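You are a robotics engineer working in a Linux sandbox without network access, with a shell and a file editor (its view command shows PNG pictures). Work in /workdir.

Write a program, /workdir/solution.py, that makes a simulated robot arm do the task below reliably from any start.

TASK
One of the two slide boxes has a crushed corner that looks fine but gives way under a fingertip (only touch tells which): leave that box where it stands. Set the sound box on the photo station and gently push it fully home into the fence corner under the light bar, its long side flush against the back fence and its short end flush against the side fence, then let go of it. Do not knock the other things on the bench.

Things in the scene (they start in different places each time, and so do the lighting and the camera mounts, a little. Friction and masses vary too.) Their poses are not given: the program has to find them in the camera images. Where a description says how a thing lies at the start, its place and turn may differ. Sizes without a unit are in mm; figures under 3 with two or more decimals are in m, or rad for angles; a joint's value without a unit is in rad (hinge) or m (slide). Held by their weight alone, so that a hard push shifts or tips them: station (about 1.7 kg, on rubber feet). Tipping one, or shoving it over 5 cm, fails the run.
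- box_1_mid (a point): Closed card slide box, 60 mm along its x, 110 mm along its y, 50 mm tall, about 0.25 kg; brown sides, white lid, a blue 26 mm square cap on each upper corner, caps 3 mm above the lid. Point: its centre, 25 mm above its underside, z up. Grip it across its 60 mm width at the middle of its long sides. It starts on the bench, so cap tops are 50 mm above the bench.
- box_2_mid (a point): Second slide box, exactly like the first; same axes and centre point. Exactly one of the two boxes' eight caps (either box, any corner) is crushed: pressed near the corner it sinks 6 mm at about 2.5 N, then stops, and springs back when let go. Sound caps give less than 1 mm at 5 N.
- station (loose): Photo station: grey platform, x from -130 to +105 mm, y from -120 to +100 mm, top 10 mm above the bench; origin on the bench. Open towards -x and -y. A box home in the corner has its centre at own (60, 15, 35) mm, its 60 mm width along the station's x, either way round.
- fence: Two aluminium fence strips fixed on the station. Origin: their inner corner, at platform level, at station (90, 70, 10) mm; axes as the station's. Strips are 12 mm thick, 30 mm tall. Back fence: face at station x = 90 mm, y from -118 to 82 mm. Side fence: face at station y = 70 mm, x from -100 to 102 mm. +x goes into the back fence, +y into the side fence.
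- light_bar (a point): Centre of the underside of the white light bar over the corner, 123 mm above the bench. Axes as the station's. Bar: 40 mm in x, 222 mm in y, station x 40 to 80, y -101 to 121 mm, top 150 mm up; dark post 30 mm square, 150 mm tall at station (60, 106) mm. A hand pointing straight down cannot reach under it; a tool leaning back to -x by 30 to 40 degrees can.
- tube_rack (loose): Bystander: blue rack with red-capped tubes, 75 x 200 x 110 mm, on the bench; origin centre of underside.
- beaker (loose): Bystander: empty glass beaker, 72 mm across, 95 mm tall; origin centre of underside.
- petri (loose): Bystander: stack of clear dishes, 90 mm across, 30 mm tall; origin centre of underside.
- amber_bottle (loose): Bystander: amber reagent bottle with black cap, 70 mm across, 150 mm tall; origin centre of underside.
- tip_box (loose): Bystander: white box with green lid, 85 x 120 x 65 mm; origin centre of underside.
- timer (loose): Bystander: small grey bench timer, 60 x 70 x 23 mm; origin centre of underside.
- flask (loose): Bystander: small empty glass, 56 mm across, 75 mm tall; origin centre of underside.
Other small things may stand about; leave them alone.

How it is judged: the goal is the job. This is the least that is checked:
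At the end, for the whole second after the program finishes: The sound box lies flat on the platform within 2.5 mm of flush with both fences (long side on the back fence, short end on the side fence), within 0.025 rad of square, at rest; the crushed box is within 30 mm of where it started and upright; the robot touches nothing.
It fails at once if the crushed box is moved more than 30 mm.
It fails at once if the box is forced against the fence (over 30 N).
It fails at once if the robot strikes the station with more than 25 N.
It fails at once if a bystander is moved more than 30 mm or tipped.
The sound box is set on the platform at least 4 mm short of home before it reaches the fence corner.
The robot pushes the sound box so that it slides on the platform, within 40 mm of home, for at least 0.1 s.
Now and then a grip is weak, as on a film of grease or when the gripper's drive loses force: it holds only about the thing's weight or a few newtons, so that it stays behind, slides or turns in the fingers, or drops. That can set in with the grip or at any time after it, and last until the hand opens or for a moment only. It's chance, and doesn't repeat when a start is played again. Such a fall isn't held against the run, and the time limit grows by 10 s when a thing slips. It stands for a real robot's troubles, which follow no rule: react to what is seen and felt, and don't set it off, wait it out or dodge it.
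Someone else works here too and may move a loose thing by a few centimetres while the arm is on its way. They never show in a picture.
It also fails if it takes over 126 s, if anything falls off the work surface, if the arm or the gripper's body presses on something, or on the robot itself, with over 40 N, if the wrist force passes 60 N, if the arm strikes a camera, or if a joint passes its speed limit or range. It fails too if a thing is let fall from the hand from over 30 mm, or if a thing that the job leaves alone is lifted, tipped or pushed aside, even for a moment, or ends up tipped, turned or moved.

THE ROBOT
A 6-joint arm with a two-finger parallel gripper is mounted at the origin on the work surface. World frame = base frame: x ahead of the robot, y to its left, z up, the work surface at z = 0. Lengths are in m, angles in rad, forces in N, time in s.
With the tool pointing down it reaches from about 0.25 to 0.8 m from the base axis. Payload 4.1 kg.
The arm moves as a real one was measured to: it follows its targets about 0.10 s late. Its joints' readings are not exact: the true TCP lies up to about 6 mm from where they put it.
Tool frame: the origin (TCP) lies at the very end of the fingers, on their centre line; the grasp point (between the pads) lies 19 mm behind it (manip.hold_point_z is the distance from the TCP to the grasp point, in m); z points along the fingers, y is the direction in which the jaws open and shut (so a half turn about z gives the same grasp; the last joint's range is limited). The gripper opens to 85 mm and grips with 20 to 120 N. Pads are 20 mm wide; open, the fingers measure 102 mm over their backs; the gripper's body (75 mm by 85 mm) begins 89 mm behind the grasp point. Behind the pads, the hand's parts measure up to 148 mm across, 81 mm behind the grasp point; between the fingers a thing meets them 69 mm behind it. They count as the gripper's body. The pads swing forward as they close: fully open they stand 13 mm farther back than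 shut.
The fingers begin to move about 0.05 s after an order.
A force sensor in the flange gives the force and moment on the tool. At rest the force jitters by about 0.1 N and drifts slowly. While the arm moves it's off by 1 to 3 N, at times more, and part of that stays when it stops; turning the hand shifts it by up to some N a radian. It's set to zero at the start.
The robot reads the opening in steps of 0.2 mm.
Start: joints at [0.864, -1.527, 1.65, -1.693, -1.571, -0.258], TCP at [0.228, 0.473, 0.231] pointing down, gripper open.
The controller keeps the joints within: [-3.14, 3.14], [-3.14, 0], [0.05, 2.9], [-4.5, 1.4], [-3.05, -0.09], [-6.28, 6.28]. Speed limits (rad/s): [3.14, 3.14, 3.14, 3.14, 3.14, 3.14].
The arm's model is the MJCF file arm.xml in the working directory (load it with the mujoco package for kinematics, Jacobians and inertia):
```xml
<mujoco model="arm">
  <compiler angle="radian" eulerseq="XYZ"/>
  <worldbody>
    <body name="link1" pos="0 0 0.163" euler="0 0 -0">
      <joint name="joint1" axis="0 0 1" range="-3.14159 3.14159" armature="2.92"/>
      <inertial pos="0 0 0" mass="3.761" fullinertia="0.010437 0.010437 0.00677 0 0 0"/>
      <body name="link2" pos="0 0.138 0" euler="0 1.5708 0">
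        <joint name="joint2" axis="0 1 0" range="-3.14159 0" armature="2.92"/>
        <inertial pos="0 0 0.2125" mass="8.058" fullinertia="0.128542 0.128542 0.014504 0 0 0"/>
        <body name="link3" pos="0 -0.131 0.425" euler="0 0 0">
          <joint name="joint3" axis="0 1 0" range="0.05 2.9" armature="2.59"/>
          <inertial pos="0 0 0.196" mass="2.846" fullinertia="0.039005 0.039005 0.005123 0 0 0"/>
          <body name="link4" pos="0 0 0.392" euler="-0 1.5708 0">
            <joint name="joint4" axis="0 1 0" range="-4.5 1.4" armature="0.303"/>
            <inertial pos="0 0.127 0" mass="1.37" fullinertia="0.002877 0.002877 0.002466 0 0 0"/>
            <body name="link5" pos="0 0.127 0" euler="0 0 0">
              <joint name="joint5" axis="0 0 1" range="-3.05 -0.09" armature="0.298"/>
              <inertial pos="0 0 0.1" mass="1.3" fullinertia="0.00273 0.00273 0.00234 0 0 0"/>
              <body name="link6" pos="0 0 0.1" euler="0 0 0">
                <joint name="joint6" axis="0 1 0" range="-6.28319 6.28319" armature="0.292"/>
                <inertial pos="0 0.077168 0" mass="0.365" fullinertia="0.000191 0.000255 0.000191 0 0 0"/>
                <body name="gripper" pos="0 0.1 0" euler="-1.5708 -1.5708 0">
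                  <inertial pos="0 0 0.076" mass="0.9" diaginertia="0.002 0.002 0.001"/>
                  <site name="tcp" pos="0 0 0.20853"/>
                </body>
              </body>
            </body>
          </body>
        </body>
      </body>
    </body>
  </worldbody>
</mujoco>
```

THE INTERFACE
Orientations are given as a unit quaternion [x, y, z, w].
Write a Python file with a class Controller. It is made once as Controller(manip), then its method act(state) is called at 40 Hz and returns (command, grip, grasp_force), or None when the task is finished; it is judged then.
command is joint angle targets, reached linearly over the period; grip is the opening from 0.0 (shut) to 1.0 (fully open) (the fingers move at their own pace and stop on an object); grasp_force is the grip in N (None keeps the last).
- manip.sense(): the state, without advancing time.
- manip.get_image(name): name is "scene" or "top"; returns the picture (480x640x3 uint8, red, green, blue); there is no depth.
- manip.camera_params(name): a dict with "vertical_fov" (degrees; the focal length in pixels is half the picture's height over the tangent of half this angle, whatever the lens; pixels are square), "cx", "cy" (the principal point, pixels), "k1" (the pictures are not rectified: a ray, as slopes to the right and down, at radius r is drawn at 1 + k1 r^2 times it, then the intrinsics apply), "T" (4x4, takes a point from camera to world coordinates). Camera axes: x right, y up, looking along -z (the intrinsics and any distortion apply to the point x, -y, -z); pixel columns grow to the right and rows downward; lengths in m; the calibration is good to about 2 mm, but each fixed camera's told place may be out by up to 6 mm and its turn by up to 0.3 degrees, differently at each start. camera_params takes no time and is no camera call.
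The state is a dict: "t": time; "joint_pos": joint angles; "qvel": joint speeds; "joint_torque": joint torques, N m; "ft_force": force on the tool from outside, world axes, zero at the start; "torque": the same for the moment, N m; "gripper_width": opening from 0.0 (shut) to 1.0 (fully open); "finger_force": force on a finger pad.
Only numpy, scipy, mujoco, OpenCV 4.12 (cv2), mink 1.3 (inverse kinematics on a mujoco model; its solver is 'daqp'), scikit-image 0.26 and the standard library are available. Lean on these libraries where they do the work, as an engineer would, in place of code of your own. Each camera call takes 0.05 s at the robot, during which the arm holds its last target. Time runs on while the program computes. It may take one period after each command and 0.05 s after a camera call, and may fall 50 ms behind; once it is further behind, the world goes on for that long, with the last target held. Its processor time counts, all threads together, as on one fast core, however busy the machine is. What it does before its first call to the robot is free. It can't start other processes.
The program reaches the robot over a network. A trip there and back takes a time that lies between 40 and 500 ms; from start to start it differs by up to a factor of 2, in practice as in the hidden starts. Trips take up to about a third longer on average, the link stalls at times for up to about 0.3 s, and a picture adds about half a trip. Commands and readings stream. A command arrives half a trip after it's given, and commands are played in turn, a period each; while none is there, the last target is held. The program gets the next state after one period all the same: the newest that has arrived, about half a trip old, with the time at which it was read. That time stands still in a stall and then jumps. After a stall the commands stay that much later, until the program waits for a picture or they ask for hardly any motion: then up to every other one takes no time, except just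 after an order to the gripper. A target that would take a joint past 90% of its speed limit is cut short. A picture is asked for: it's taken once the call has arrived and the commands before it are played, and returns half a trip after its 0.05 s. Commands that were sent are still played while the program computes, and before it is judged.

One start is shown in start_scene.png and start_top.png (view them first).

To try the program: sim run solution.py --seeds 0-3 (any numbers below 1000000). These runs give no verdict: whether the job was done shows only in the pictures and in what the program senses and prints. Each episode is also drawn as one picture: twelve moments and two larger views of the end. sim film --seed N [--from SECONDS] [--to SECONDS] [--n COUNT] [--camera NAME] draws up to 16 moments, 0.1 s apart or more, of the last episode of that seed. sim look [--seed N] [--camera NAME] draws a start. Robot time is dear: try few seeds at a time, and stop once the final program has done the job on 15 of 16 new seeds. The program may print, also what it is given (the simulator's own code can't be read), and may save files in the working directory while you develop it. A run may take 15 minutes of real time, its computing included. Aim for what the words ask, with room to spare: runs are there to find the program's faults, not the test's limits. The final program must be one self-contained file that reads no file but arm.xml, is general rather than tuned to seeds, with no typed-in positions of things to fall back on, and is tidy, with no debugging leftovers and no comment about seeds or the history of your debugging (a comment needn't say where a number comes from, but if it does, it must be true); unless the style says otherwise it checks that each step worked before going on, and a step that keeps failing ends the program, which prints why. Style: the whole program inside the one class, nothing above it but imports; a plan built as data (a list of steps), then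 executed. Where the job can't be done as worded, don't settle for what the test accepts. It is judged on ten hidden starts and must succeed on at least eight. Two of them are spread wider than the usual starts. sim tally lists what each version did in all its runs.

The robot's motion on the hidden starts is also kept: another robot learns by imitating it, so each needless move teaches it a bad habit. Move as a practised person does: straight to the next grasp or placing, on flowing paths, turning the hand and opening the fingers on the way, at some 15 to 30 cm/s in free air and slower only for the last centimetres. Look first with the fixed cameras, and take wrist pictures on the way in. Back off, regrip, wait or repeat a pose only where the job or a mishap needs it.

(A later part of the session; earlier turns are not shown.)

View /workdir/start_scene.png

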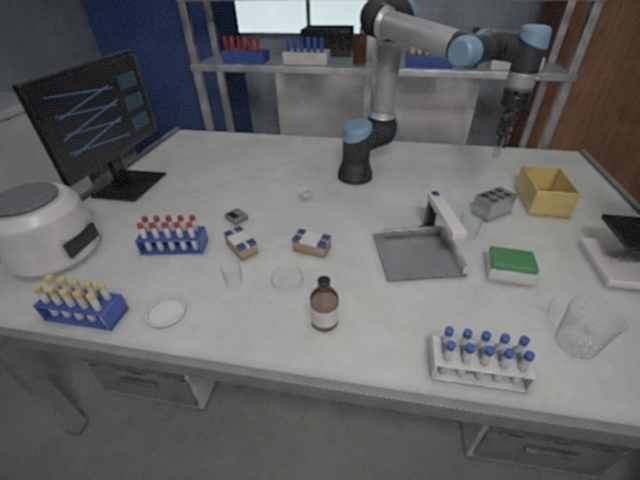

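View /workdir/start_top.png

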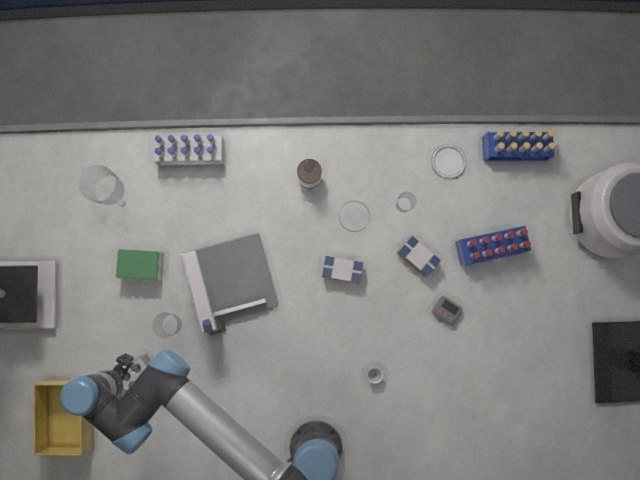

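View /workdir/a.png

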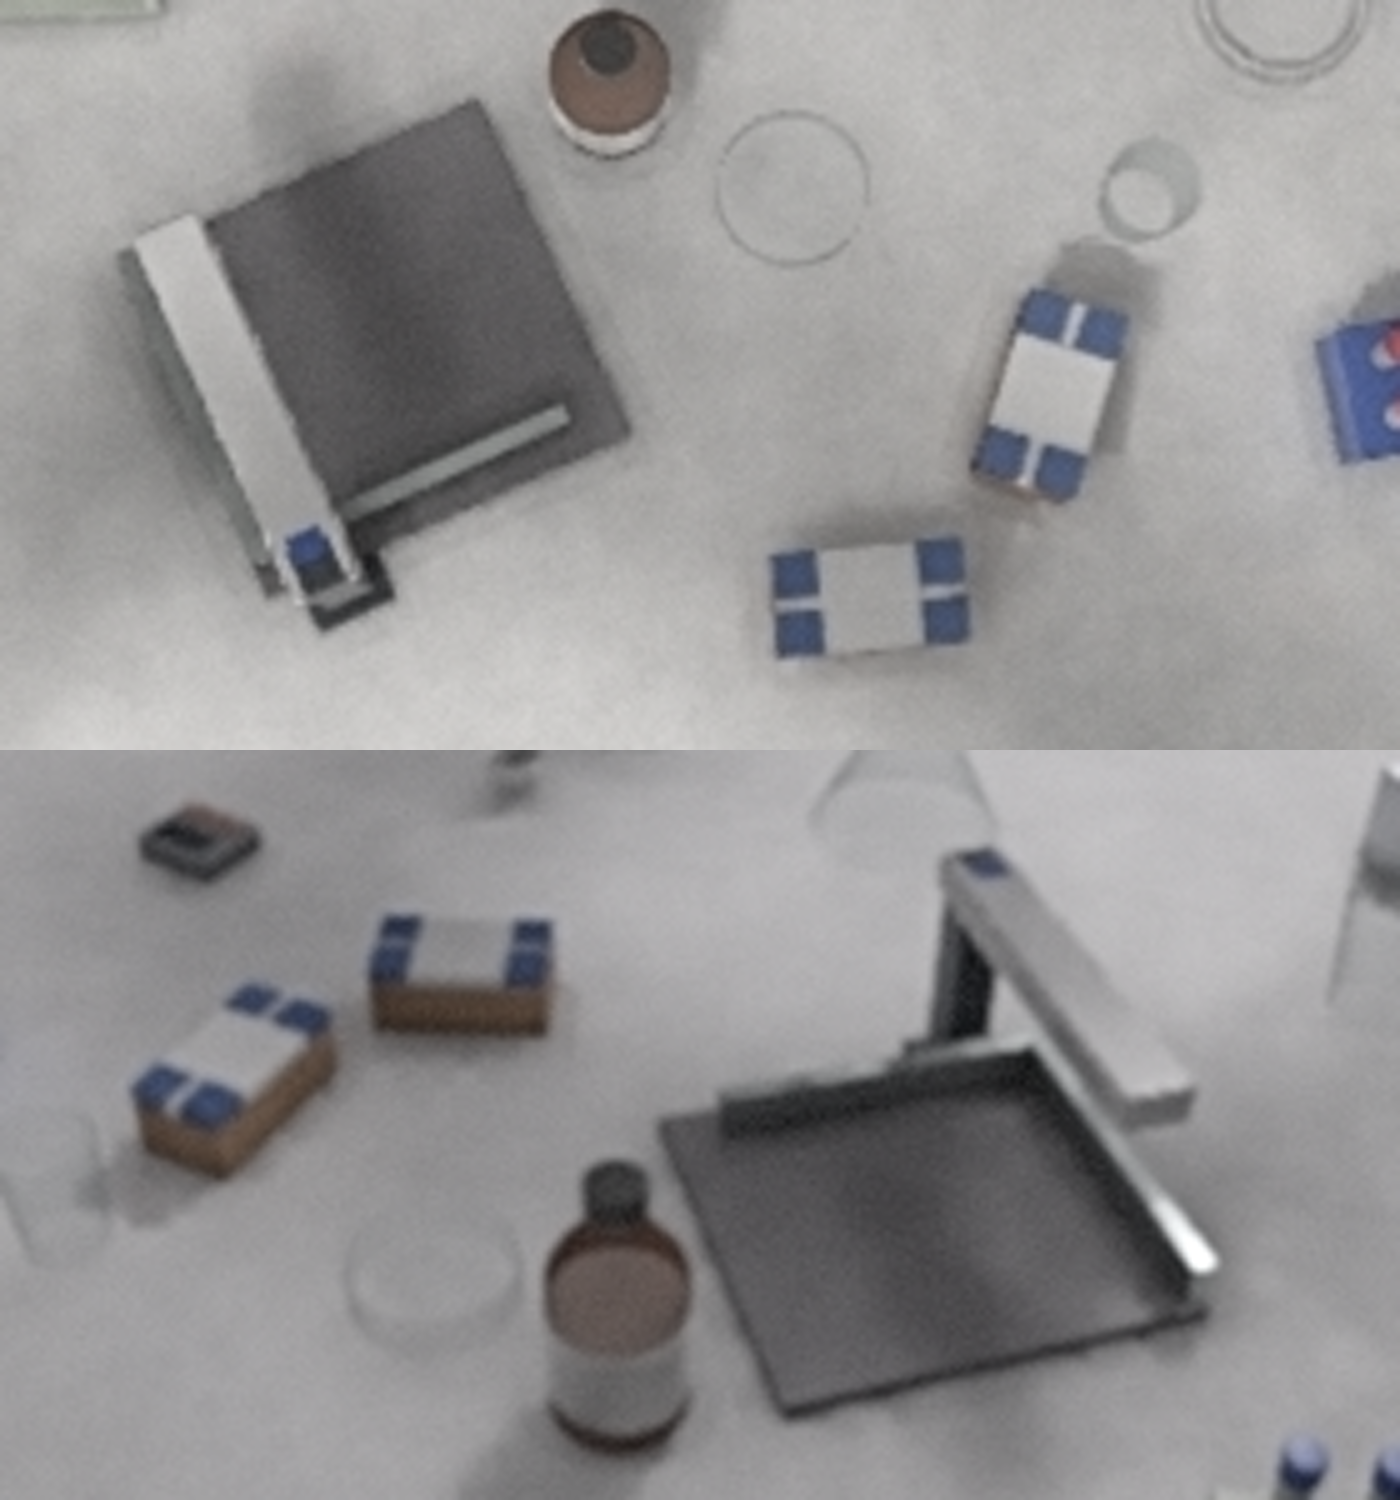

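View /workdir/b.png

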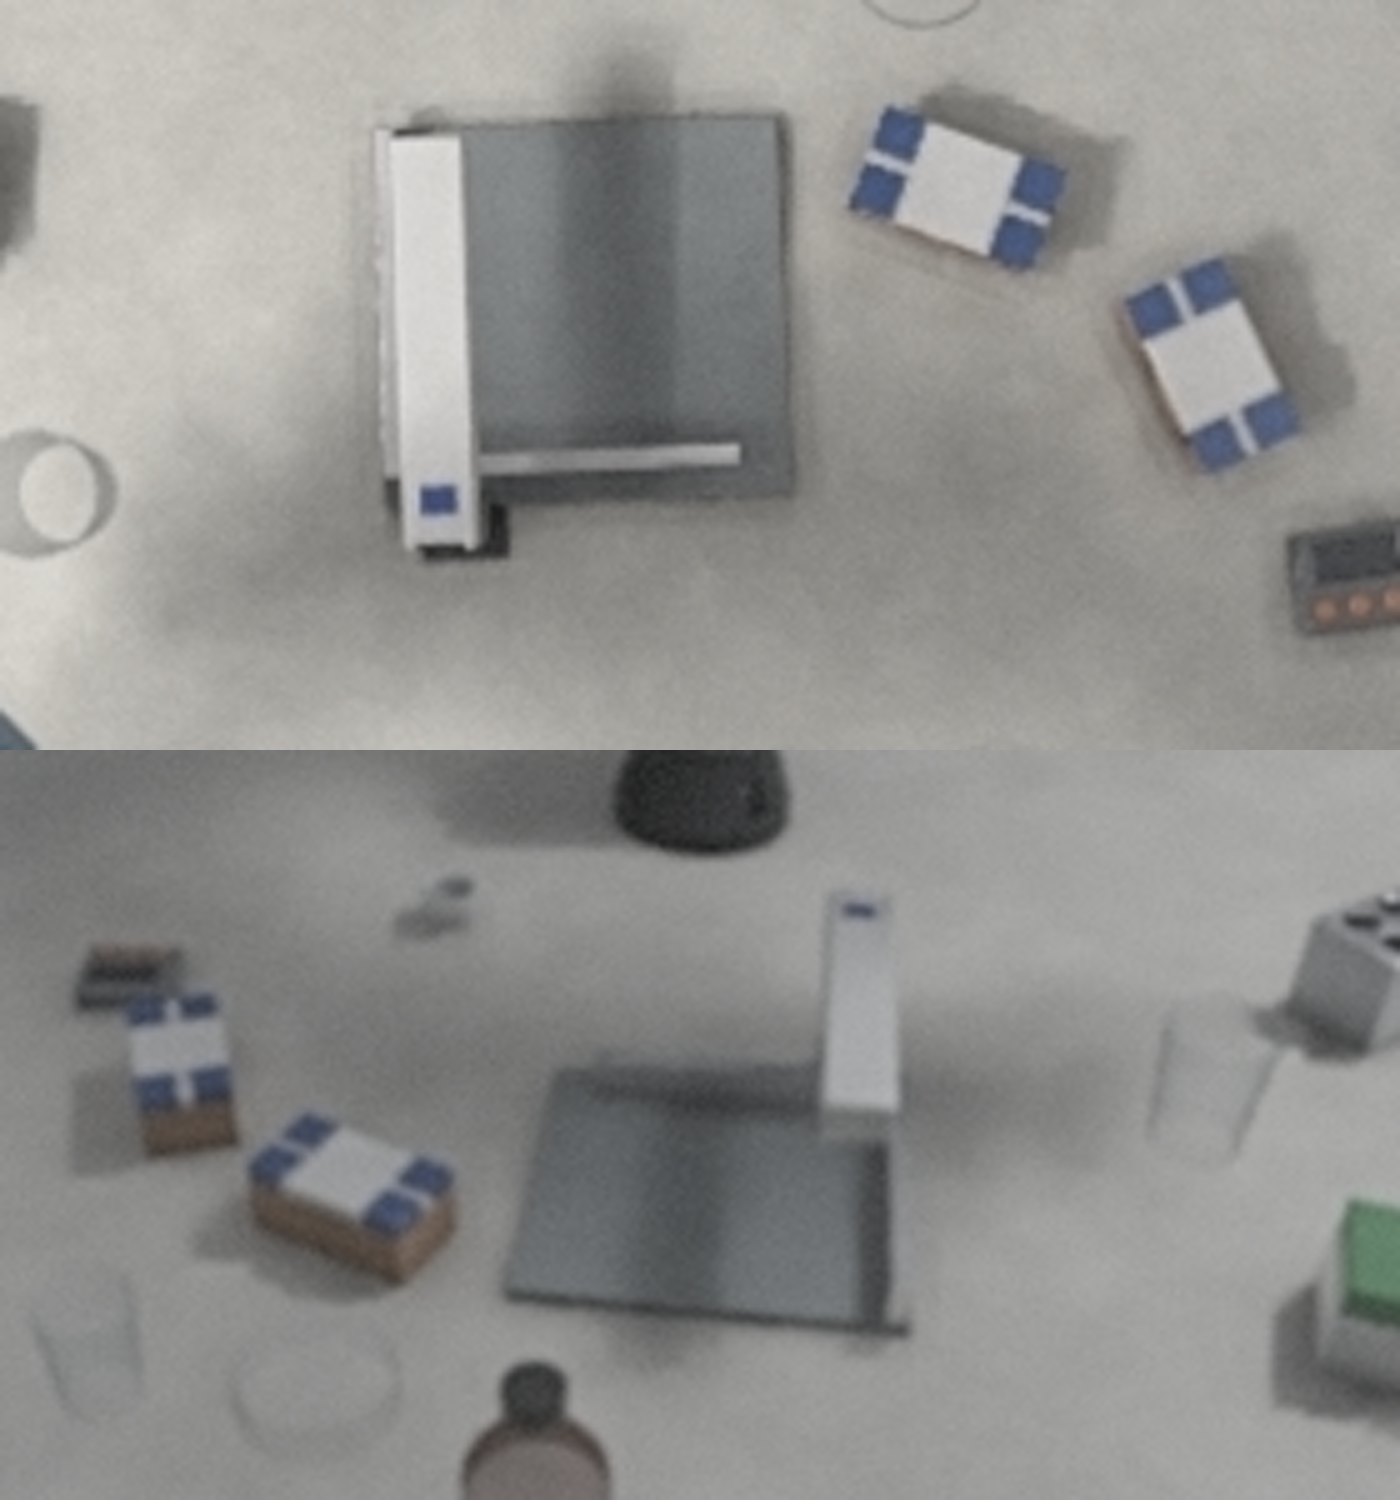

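```bash
cd /workdir; cat > head.txt <<'E'
import cv2
import mink
import mujoco
import numpy as np
from scipy.ndimage import gaussian_filter1d, map_coordinates
from scipy.optimize import least_squares
from scipy.spatial.transform import Rotation


class Controller:
    """Finds the sound slide box by touch, sets it on the station and pushes it home.

    A thing's pose is a 4x4 matrix; a box's origin is the centre of its underside.
    A hand pose is (x, y, z, heading, lean) of the TCP: the jaws open at right angles
    to the heading, and a positive lean points the fingers forward along it.
    """

    DT = 0.025

    # Outlines to look for, in mm: x range, y range, height of the far and of the near
    # edges as a camera sees them, and whether the inside is the brighter (or bluer) side.
    OUTLINES = {
        "station": [(-130, 105, -120, 100, 10, 1, -1), (90, 102, -118, 82, 40, 40, 1),
                    (-100, 102, 70, 82, 40, 40, 1), (40, 80, -101, 121, 150, 150, 1)],
        "box": [(x, x + 26, y, y + 26, 50, 46, 1) for x in (-30, 4) for y in (-55, 29)],
    }
    # Blocks of the station that can hide an outline, in mm: fences, light bar and post.
    BLOCKS = [((90, -118, 10), (102, 82, 40)), ((-100, 70, 10), (102, 82, 40)),
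              ((40, -101, 123), (80, 121, 150)), ((45, 91, 0), (75, 121, 150))]
E
cat > vision.txt <<'E'

    # ------------------------------------------------------------------ geometry

    @staticmethod
    def frame(shift=(0, 0, 0), turn=(0, 0, 0)):
        pose = np.eye(4)
        pose[:3, :3] = cv2.Rodrigues(np.array(turn, float))[0]
        pose[:3, 3] = shift
        return pose

    @staticmethod
    def apply(pose, points):
        return np.asarray(points) @ pose[:3, :3].T + pose[:3, 3]

    @staticmethod
    def yaw(pose):
        return np.arctan2(pose[1, 0], pose[0, 0])

    @staticmethod
    def wrap(angle, period=2 * np.pi):
        return (angle + period / 2) % period - period / 2

    def nudged(self, pose, axes, amounts):
        """The pose moved along some of its own axes (0-2 shift it, 3-5 turn it)."""
        change = np.zeros(6)
        change[list(axes)] = amounts
        return pose @ self.frame(change[:3], change[3:])

    def tcp(self, joints):
        self.sensed.update(joints)
        return self.sensed.get_transform_frame_to_world("tcp", "site").as_matrix()

    # -------------------------------------------------------------------- vision

    def project(self, name, points, mount=None):
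        camera = self.cameras[name]
        mount = camera["T"] if mount is None else mount
        local = (points - mount[:3, 3]) @ mount[:3, :3]
        u, v = -local[..., 0] / local[..., 2], local[..., 1] / local[..., 2]
        scale = camera["focal"] * (1 + camera["k1"] * (u * u + v * v))
        return np.stack([camera["cx"] + scale * u, camera["cy"] + scale * v], -1)

    def photograph(self, name):
        """A view: brightness for the station, blueness for the boxes, and the arm's mask."""
        image = self.manip.get_image(name).astype(np.float32)
        grey = image.mean(2)
        blue = (image[..., 2] - image[..., 0]) / np.median(grey[160:400:4, ::4])
        return {"camera": name, "arm": self.arm_mask(name, grey.shape),
                "station": cv2.GaussianBlur(np.log(grey + 40), (0, 0), 0.7),
                "box": cv2.GaussianBlur(blue, (0, 0), 0.7)}

    def arm_mask(self, name, shape):
        tool = self.tcp(self.joints)
        links = [self.sensed.data.body(f"link{i}").xpos for i in range(1, 7)]
        links.append(self.sensed.data.body("gripper").xpos)
        rods = [(a, b, 0.06) for a, b in zip(links, links[1:])]
        rods.append((links[-1], self.apply(tool, (0, 0, -0.12)), 0.048))
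        for side in (-1, 1):
            finger = side * (self.grip * self.JAW_SPAN / 2 + 0.004)
            tip, root, knuckle = self.apply(
                tool, [(0, finger, -0.01), (0, finger, -0.05), (0, side * 0.05, -0.1)])
            rods += [(tip, root, 0.014), (root, knuckle, 0.024)]
        mask, camera = np.zeros(shape, np.uint8), self.cameras[name]
        for a, b, radius in rods:
            ends = self.project(name, np.array([a, b])).round().astype(int).tolist()
            distance = np.linalg.norm((a + b) / 2 - camera["T"][:3, 3])
            cv2.line(mask, ends[0], ends[1], 1, int(2 * radius * camera["focal"] / distance) + 1)
        return mask

    def outline(self, kind, eye=None):
        """Points on a thing's outlines, with the direction in which the picture brightens."""
        spacing = 7 if kind == "box" else 12
        points, normals = [], []
        for x0, x1, y0, y1, far, near, sign in self.OUTLINES[kind]:
            corners = np.array([(x0, y0, far), (x1, y0, far), (x1, y1, far), (x0, y1, far)], float)
            for a, b in zip(corners, np.roll(corners, -1, 0)):
                length = np.linalg.norm(b - a)
                inward = np.array([a[1] - b[1], b[0] - a[0], 0]) / length
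                edge = np.linspace(a, b, int(length / spacing) + 2)[1:-1]
                if eye is not None and (eye * 1000 - a) @ inward < 0:
                    edge[:, 2] = near
                points.append(edge / 1000)
                normals.append(np.tile(sign * inward, (len(edge), 1)))
        return np.vstack(points), np.vstack(normals)

    def search(self, kind, views, centre, reach, yaws, avoid=()):
        """The level pose, within reach of the centre, whose outlines gather most edge votes."""
        cell = 0.003 if kind == "box" else 0.004
        points, normals = self.outline(kind)
        pad = int(np.linalg.norm(points[:, :2], axis=1).max() / cell) + 2
        nx, ny = (int(r / cell) for r in reach)
        grid = np.moveaxis(np.mgrid[-nx - pad:nx + pad + 1, -ny - pad:ny + pad + 1, 0:1], 0, -1)
        grid = grid[:, :, 0] * cell + centre
        slopes = {z: np.zeros((2, *grid.shape[:2]), np.float32) for z in set(points[:, 2])}
        for view in views:
            for z, total in slopes.items():
                pixels = self.project(view["camera"], grid + (0, 0, z)).astype(np.float32)
                plan = cv2.remap(view[kind], pixels, None, cv2.INTER_LINEAR,
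                                 borderMode=cv2.BORDER_REPLICATE)
                slope = np.array(np.gradient(cv2.GaussianBlur(plan, (0, 0), 0.7)))
                free = 1 - cv2.remap(view["arm"], pixels, None, cv2.INTER_NEAREST)
                total += free * slope / (np.hypot(*slope) + 0.03)
        places = grid[pad:-pad, pad:-pad]
        barred = np.zeros(places.shape[:2], np.float32)
        for other in avoid:
            barred[np.linalg.norm(places[..., :2] - other[:2, 3], axis=2) < 0.055] = -np.inf
        best, pose = -np.inf, None
        for yaw in yaws:
            turn = self.frame(turn=(0, 0, yaw))
            offsets = (self.apply(turn, points)[:, :2] / cell).round().astype(int) + pad
            along = {z: np.tensordot(turn[:2, :2].T.astype(np.float32), slope, 1)
                     for z, slope in slopes.items()}
            votes = barred.copy()
            for (i, j), z, normal in zip(offsets.tolist(), points[:, 2], normals.tolist()):
                patch = along[z][int(normal[1] != 0), i:i + 2 * nx + 1, j:j + 2 * ny + 1]
                (np.add if sum(normal) > 0 else np.subtract)(votes, patch, out=votes)
            peak = np.unravel_index(votes.argmax(), votes.shape)
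            if votes[peak] > best:
                best, pose = votes[peak], self.frame(places[peak], (0, 0, yaw))
        return pose

    def hidden_by_station(self, station, points, eye):
        inverse = np.linalg.inv(station)
        start = self.apply(inverse, points) * 1000
        ray = self.apply(inverse, eye) * 1000 - start
        blocks = np.array(self.BLOCKS, float) + [[0.5], [-0.5]]
        crossings = (blocks[:, :, None] - start) / ray
        enter, leave = crossings.min(1).max(2), crossings.max(1).min(2)
        return ((enter < leave) & (leave > 0)).any(0)

    def match(self, kind, pose, view, radius):
        """Pairs the visible outline points with picture edges at most radius pixels away."""
        name = view["camera"]
        eye = self.cameras[name]["T"][:3, 3]
        points, normals = self.outline(kind, self.apply(np.linalg.inv(pose), eye))
        world = self.apply(pose, points)
        pixels = self.project(name, world)
        visible = map_coordinates(view["arm"], pixels.T[::-1], order=0, cval=1) == 0
        visible &= ~self.hidden_by_station(pose if kind == "station" else self.station, world, eye)
        tangents = np.cross(normals, (0, 0, 0.001))
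        along = self.project(name, self.apply(pose, points + tangents)) - pixels
        across = along[:, ::-1] * (1, -1) / np.linalg.norm(along, axis=1, keepdims=True)
        steps = np.arange(-radius - 2, radius + 2.01, 0.125)
        probes = pixels[:, None] + steps[:, None] * across[:, None]
        profile = map_coordinates(view[kind], [probes[..., 1], probes[..., 0]], order=1)
        slope = gaussian_filter1d(profile, 5, axis=1, order=1)[:, 16:-16] * 8
        offset = steps[16:-16][slope.argmax(1)]
        good = visible & (slope.max(1) > 0.02) & (np.abs(offset) < radius)
        return {"camera": name, "points": points[good], "across": across[good],
                "pixels": (pixels + offset[:, None] * across)[good], "visible": visible.sum()}

    def misfit(self, pose, match, mount=None):
        pixels = self.project(match["camera"], self.apply(pose, match["points"]), mount)
        return ((pixels - match["pixels"]) * match["across"]).sum(1)

    def refine(self, kind, pose, views, axes=(0, 1, 5)):
        """Fits a pose to the edges; also gives the share of its visible outline that agrees."""
        def residuals(amounts):
            trial = self.nudged(pose, axes, amounts)
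            return np.concatenate([self.misfit(trial, m) for m in matches] + [amounts])

        for radius in (3, 2, 1.5):
            matches = [self.match(kind, pose, view, radius) for view in views]
            fit = least_squares(residuals, np.zeros(len(axes)), loss="soft_l1", f_scale=0.4,
                                x_scale=0.01, ftol=1e-3, max_nfev=12)
            pose = self.nudged(pose, axes, fit.x)
        return pose, self.agreement(kind, pose, views)

    def agreement(self, kind, pose, views):
        matches = [self.match(kind, pose, view, 1.25) for view in views]
        return sum(len(m["points"]) for m in matches) / max(sum(m["visible"] for m in matches), 20)

    def align_cameras(self, things, top, scene):
        """Adjusts both camera mounts, within their tolerances, to agree on the things' poses."""
        matches = []
        for kind, pose in things:
            rough = self.search(kind, [scene], pose[:3, 3], (0.03, 0.025), [self.yaw(pose)])
            seen, share = self.refine(kind, rough, [scene])
            matches.append([self.match(kind, pose, top, 1.5)])
            if share > self.SEEN:
                matches[-1].append(self.match(kind, seen, scene, 1.5))
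        tolerance = np.repeat([0.003, 0.0025], 3)

        def unpack(x):
            mounts = {name: self.nudged(camera["T"], range(6), error * tolerance)
                      for (name, camera), error in zip(self.cameras.items(), x[:12].reshape(2, 6))}
            return mounts, [self.nudged(pose, (0, 1, 5), change * 0.005)
                            for (_, pose), change in zip(things, x[12:].reshape(-1, 3))]

        def residuals(x):
            mounts, poses = unpack(x)
            return np.concatenate([x[:12]] + [self.misfit(pose, m, mounts[m["camera"]])
                                              for pose, pair in zip(poses, matches) for m in pair])

        fit = least_squares(residuals, np.zeros(12 + 3 * len(things)), method="lm", ftol=1e-3)
        mounts, poses = unpack(fit.x)
        for name, mount in mounts.items():
            self.cameras[name]["T"] = mount
        return poses
E
cat > vt.py <<'E'
import pickle,time,sys,glob
src=open('head.txt').read()+'''
    JAW_SPAN=.085; SEEN=.5
    def __init__(self,manip):
        self.manip=manip
        self.model=mujoco.MjModel.from_xml_path('arm.xml'); self.sensed=mink.Configuration(self.model)
        self.cameras={n:dict(manip.camera_params(n)) for n in('top','scene')}
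        for c in self.cameras.values(): c['focal']=240/np.tan(np.radians(c['vertical_fov'])/2)
        self.joints=np.array([0.864, -1.527, 1.65, -1.693, -1.571, -0.258]); self.grip=1
'''+open('vision.txt').read()
exec(src)
np.set_printoptions(precision=4,suppress=True)
class M:
    def __init__(s,d): s.d=d
    def get_image(s,n): return s.d[n][0]
    def camera_params(s,n): return s.d[n+'_p']
def overlay(c,im,name,things,k=4):
    ctr=c.project(name,np.mean([p[:3,3] for _,p in things]+[things[0][1][:3,3]],0)).astype(int); x0,y0=ctr-(150,85)
    o=cv2.resize(im[y0:y0+150,x0:x0+300],None,fx=k,fy=k,interpolation=cv2.INTER_CUBIC)
    for kind,p in things:
        eye=c.cameras[name]['T'][:3,3]
        w=c.apply(p,c.outline(kind,c.apply(np.linalg.inv(p),eye))[0]); w=w[~c.hidden_by_station(c.station,w,eye)]
        for u in c.project(name,w): cv2.circle(o,tuple(((u-(x0,y0)+.5)*k-.5).round().astype(int).tolist()),1,(255,0,0),-1)
    return o
if __name__=='__main__':
  rows=[]
  ds=[pickle.load(open('data/s%d.pkl'%i,'rb')) for i in range(4)]
  for i in range(1,10):
    d=dict(ds[0]); d['top']=[cv2.imread('pics/look_%d.png'%i)[...,::-1].copy()]; ds.append(d)
  for i,d in enumerate(ds):
    c=Controller(M(d)); t=time.process_time()
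    top,scene=c.photograph('top'),c.photograph('scene')
    c.station,q=c.refine('station',c.search('station',[top],(.52,0,0),(.32,.55),np.radians(np.arange(0,360,4))),[top])
    t1=time.process_time()
    bs=[];qs=[q]
    for j in range(3):
        b,q=c.refine('box',c.search('box',[top],(.52,0,0),(.32,.55),np.radians(np.arange(0,180,7.5)),bs),[top]); bs.append(b);qs.append(q)
    th=[('station',c.station)]+[('box',b) for b in bs[:2]]
    t2=time.process_time()
    print(i,np.array(qs),[np.r_[p[:2,3],c.yaw(p)] for _,p in th],t1-t,t2-t1)
    if i<4:
        for k,p in th:
            s,q=c.refine(k,c.search(k,[scene],p[:3,3],(.03,.025),[c.yaw(p)]),[scene]); print('   scene-top',(s-p)[:2,3]*1e3,c.yaw(s)-c.yaw(p),q)
        t2=time.process_time()
        ps=c.align_cameras(th,top,scene); print(time.process_time()-t2)
        c.station=ps[0]
        for (k,p0),p in zip(th,ps):
            s,q=c.refine(k,p,[scene]);s2,q2=c.refine(k,p,[top]); print('   fused-top',(p-p0)[:2,3]*1e3,'res',(s-p)[:2,3]*1e3,(s2-p)[:2,3]*1e3,round(c.yaw(s)-c.yaw(p),3),q,q2)
        th=[(k,p) for (k,_),p in zip(th,ps)]
        rows.append(np.hstack([overlay(c,d[n][0],n,th,3) for n in('top','scene')]))
  cv2.imwrite('a.png',np.vstack(rows)[...,::-1])
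E
OMP_NUM_THREADS=1 OPENBLAS_NUM_THREADS=1 python vt.py
```

View /workdir/a.png

```text
0 [0.7468 0.9375 0.875  0.3125] [array([0.4884, 0.0782, 1.6043]), array([ 0.5654, -0.1496,  2.7785]), array([ 0.4633, -0.2935,  1.9948])] 0.19220694299999996 0.09091048300000004
   scene-top [-13.6394  -1.7729] 0.005335566277772541 0.5220588235294118
   scene-top [-12.1857  -4.2697] -0.00236797476373507 0.8125
   scene-top [-15.4055  -4.7782] 0.002423313277402084 0.7708333333333334
0.04294136000000004
   fused-top [-3.5951  1.4303] res [-0.5582 -0.1191] [ 0.0245 -0.1954] 0.002 0.5661764705882353 0.7987012987012987
   fused-top [-3.4579  2.3578] res [ 1.0618 -0.2832] [-0.2525  0.0228] -0.003 0.8333333333333334 0.9375
   fused-top [-3.1612  2.7708] res [-0.6574  0.5078] [-0.0006 -0.1358] -0.001 0.7916666666666666 0.875
1 [0.7059 0.9583 0.9792 0.3958] [array([0.6084, 0.1548, 1.9804]), array([ 0.5829, -0.2469,  1.2443]), array([ 0.4672, -0.1387,  0.0675])] 0.230540505 0.09912366500000003
   scene-top [ 11.6867 -11.8663] -0.0009256341798373757 0.7375886524822695
   scene-top [15.1423 -7.1147] 0.005356066910671142 0.8125
   scene-top [17.5631 -9.9333] 0.002746293540594122 0.7708333333333334
0.04675466400000006
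   fused-top [ 3.8933 -7.3175] res [-0.0317 -0.0538] [0.0273 0.0471] -0.003 0.75177304964539 0.7058823529411765
   fused-top [ 4.5114 -6.2525] res [0.4608 0.7155] [-0.1168 -0.3484] 0.004 0.7916666666666666 0.9583333333333334
   fused-top [ 4.6766 -7.2554] res [ 2.1702 -0.1502] [-0.2084  0.3069] -0.002 0.7708333333333334 0.9583333333333334
2 [0.709  0.8542 0.8958 0.3542] [array([0.6143, 0.1606, 1.6419]), array([ 0.5792, -0.3072,  2.0695]), array([ 0.4722, -0.1258,  2.5354])] 0.2153051290000001 0.09633301199999988
   scene-top [-6.176  -1.4402] -0.010207331790004659 0.4765625
   scene-top [-2.799  9.245] -0.016601998527099315 0.8333333333333334
   scene-top [-0.4988  4.2867] -0.00815650697476844 0.7916666666666666
0.04126832800000013
   fused-top [-4.38    3.6024] res [-3.3486 -6.3828] [0.1121 0.211 ] -0.01 0.46875 0.7089552238805971
   fused-top [-4.4363  5.164 ] res [ 0.5894 -1.2386] [ 0.1503 -0.5721] 0.015 0.7916666666666666 0.8541666666666666
   fused-top [-3.8874  3.6275] res [ 0.7263 -1.8578] [-0.1853  0.5415] -0.007 0.7916666666666666 0.8958333333333334
3 [0.6689 0.9375 0.9167 0.375 ] [array([0.564 , 0.1249, 1.8258]), array([ 0.534 , -0.3353,  0.5557]), array([ 0.4214, -0.0814,  0.1596])] 0.20595052800000002 0.09155159800000012
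   scene-top [5.077  5.8463] 0.003166387448479302 0.8015267175572519
   scene-top [ 8.8835 10.8121] -0.0007872350096369551 0.8333333333333334
   scene-top [9.5308 7.1681] 0.00598863164200425 0.7708333333333334
0.04365503099999968
   fused-top [1.2801 6.063 ] res [-0.4067 -0.0649] [-0.2909  0.2057] -0.001 0.8244274809160306 0.7549668874172185
   fused-top [1.6116 8.4338] res [1.7101 1.2161] [-0.0589 -0.2351] -0.003 0.8333333333333334 0.9375
   fused-top [2.0295 6.7963] res [ 1.8813 -0.0619] [-0.4327  0.141 ] 0.0 0.7708333333333334 0.9166666666666666
4 [0.9145 0.875  0.9375 0.3958] [array([0.5447, 0.3086, 1.7202]), array([ 0.5392, -0.148 ,  2.3668]), array([ 0.5422, -0.3071,  2.803 ])] 0.19961450899999988 0.09562769799999993
5 [0.7778 0.9167 0.875  0.3958] [array([0.6166, 0.2971, 1.7363]), array([ 0.4978, -0.2198,  0.802 ]), array([ 0.6003, -0.3336,  0.1714])] 0.1932343030000001 0.09178515799999998
6 [0.8926 0.875  0.875  0.4375] [array([0.4781, 0.2655, 1.6571]), array([ 0.4514, -0.3541,  2.1876]), array([ 0.477 , -0.1027,  2.7121])] 0.20459862600000012 0.09717565899999991
7 [0.8134 0.9583 0.9375 0.3958] [array([0.591 , 0.1589, 1.8879]), array([ 0.5005, -0.1041,  0.2439]), array([ 0.473 , -0.2866,  2.8183])] 0.19839785899999995 0.09227289900000013
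8 [0.7313 0.9167 0.9583 0.4792] [array([0.6225, 0.217 , 1.9201]), array([ 0.4859, -0.2921,  2.4755]), array([ 0.5231, -0.1524,  1.405 ])] 0.19940353099999975 0.09305938000000014
9 [0.8106 0.875  0.9792 0.3958] [array([0.6707, 0.166 , 1.6271]), array([ 0.4577, -0.333 ,  1.8008]), array([ 0.4916, -0.1484,  2.9964])] 0.18950947899999981 0.0933100269999998
10 [0.8209 0.875  0.9792 0.3542] [array([0.5391, 0.1232, 1.6126]), array([ 0.5824, -0.285 ,  2.9203]), array([ 0.5694, -0.1226,  0.8571])] 0.19336412300000028 0.0965677920000001
11 [0.9316 0.875  0.9583 0.3542] [array([0.6052, 0.2701, 1.6575]), array([ 0.6783, -0.1802,  2.7916]), array([ 0.4455, -0.1544,  0.1993])] 0.20271524400000018 0.09470296000000022
12 [0.7985 0.9792 0.875  0.4167] [array([0.5154, 0.2078, 1.7095]), array([ 0.4172, -0.1076,  0.2218]), array([ 0.6882, -0.1986,  2.0225])] 0.19770068900000037 0.09302619799999956
```

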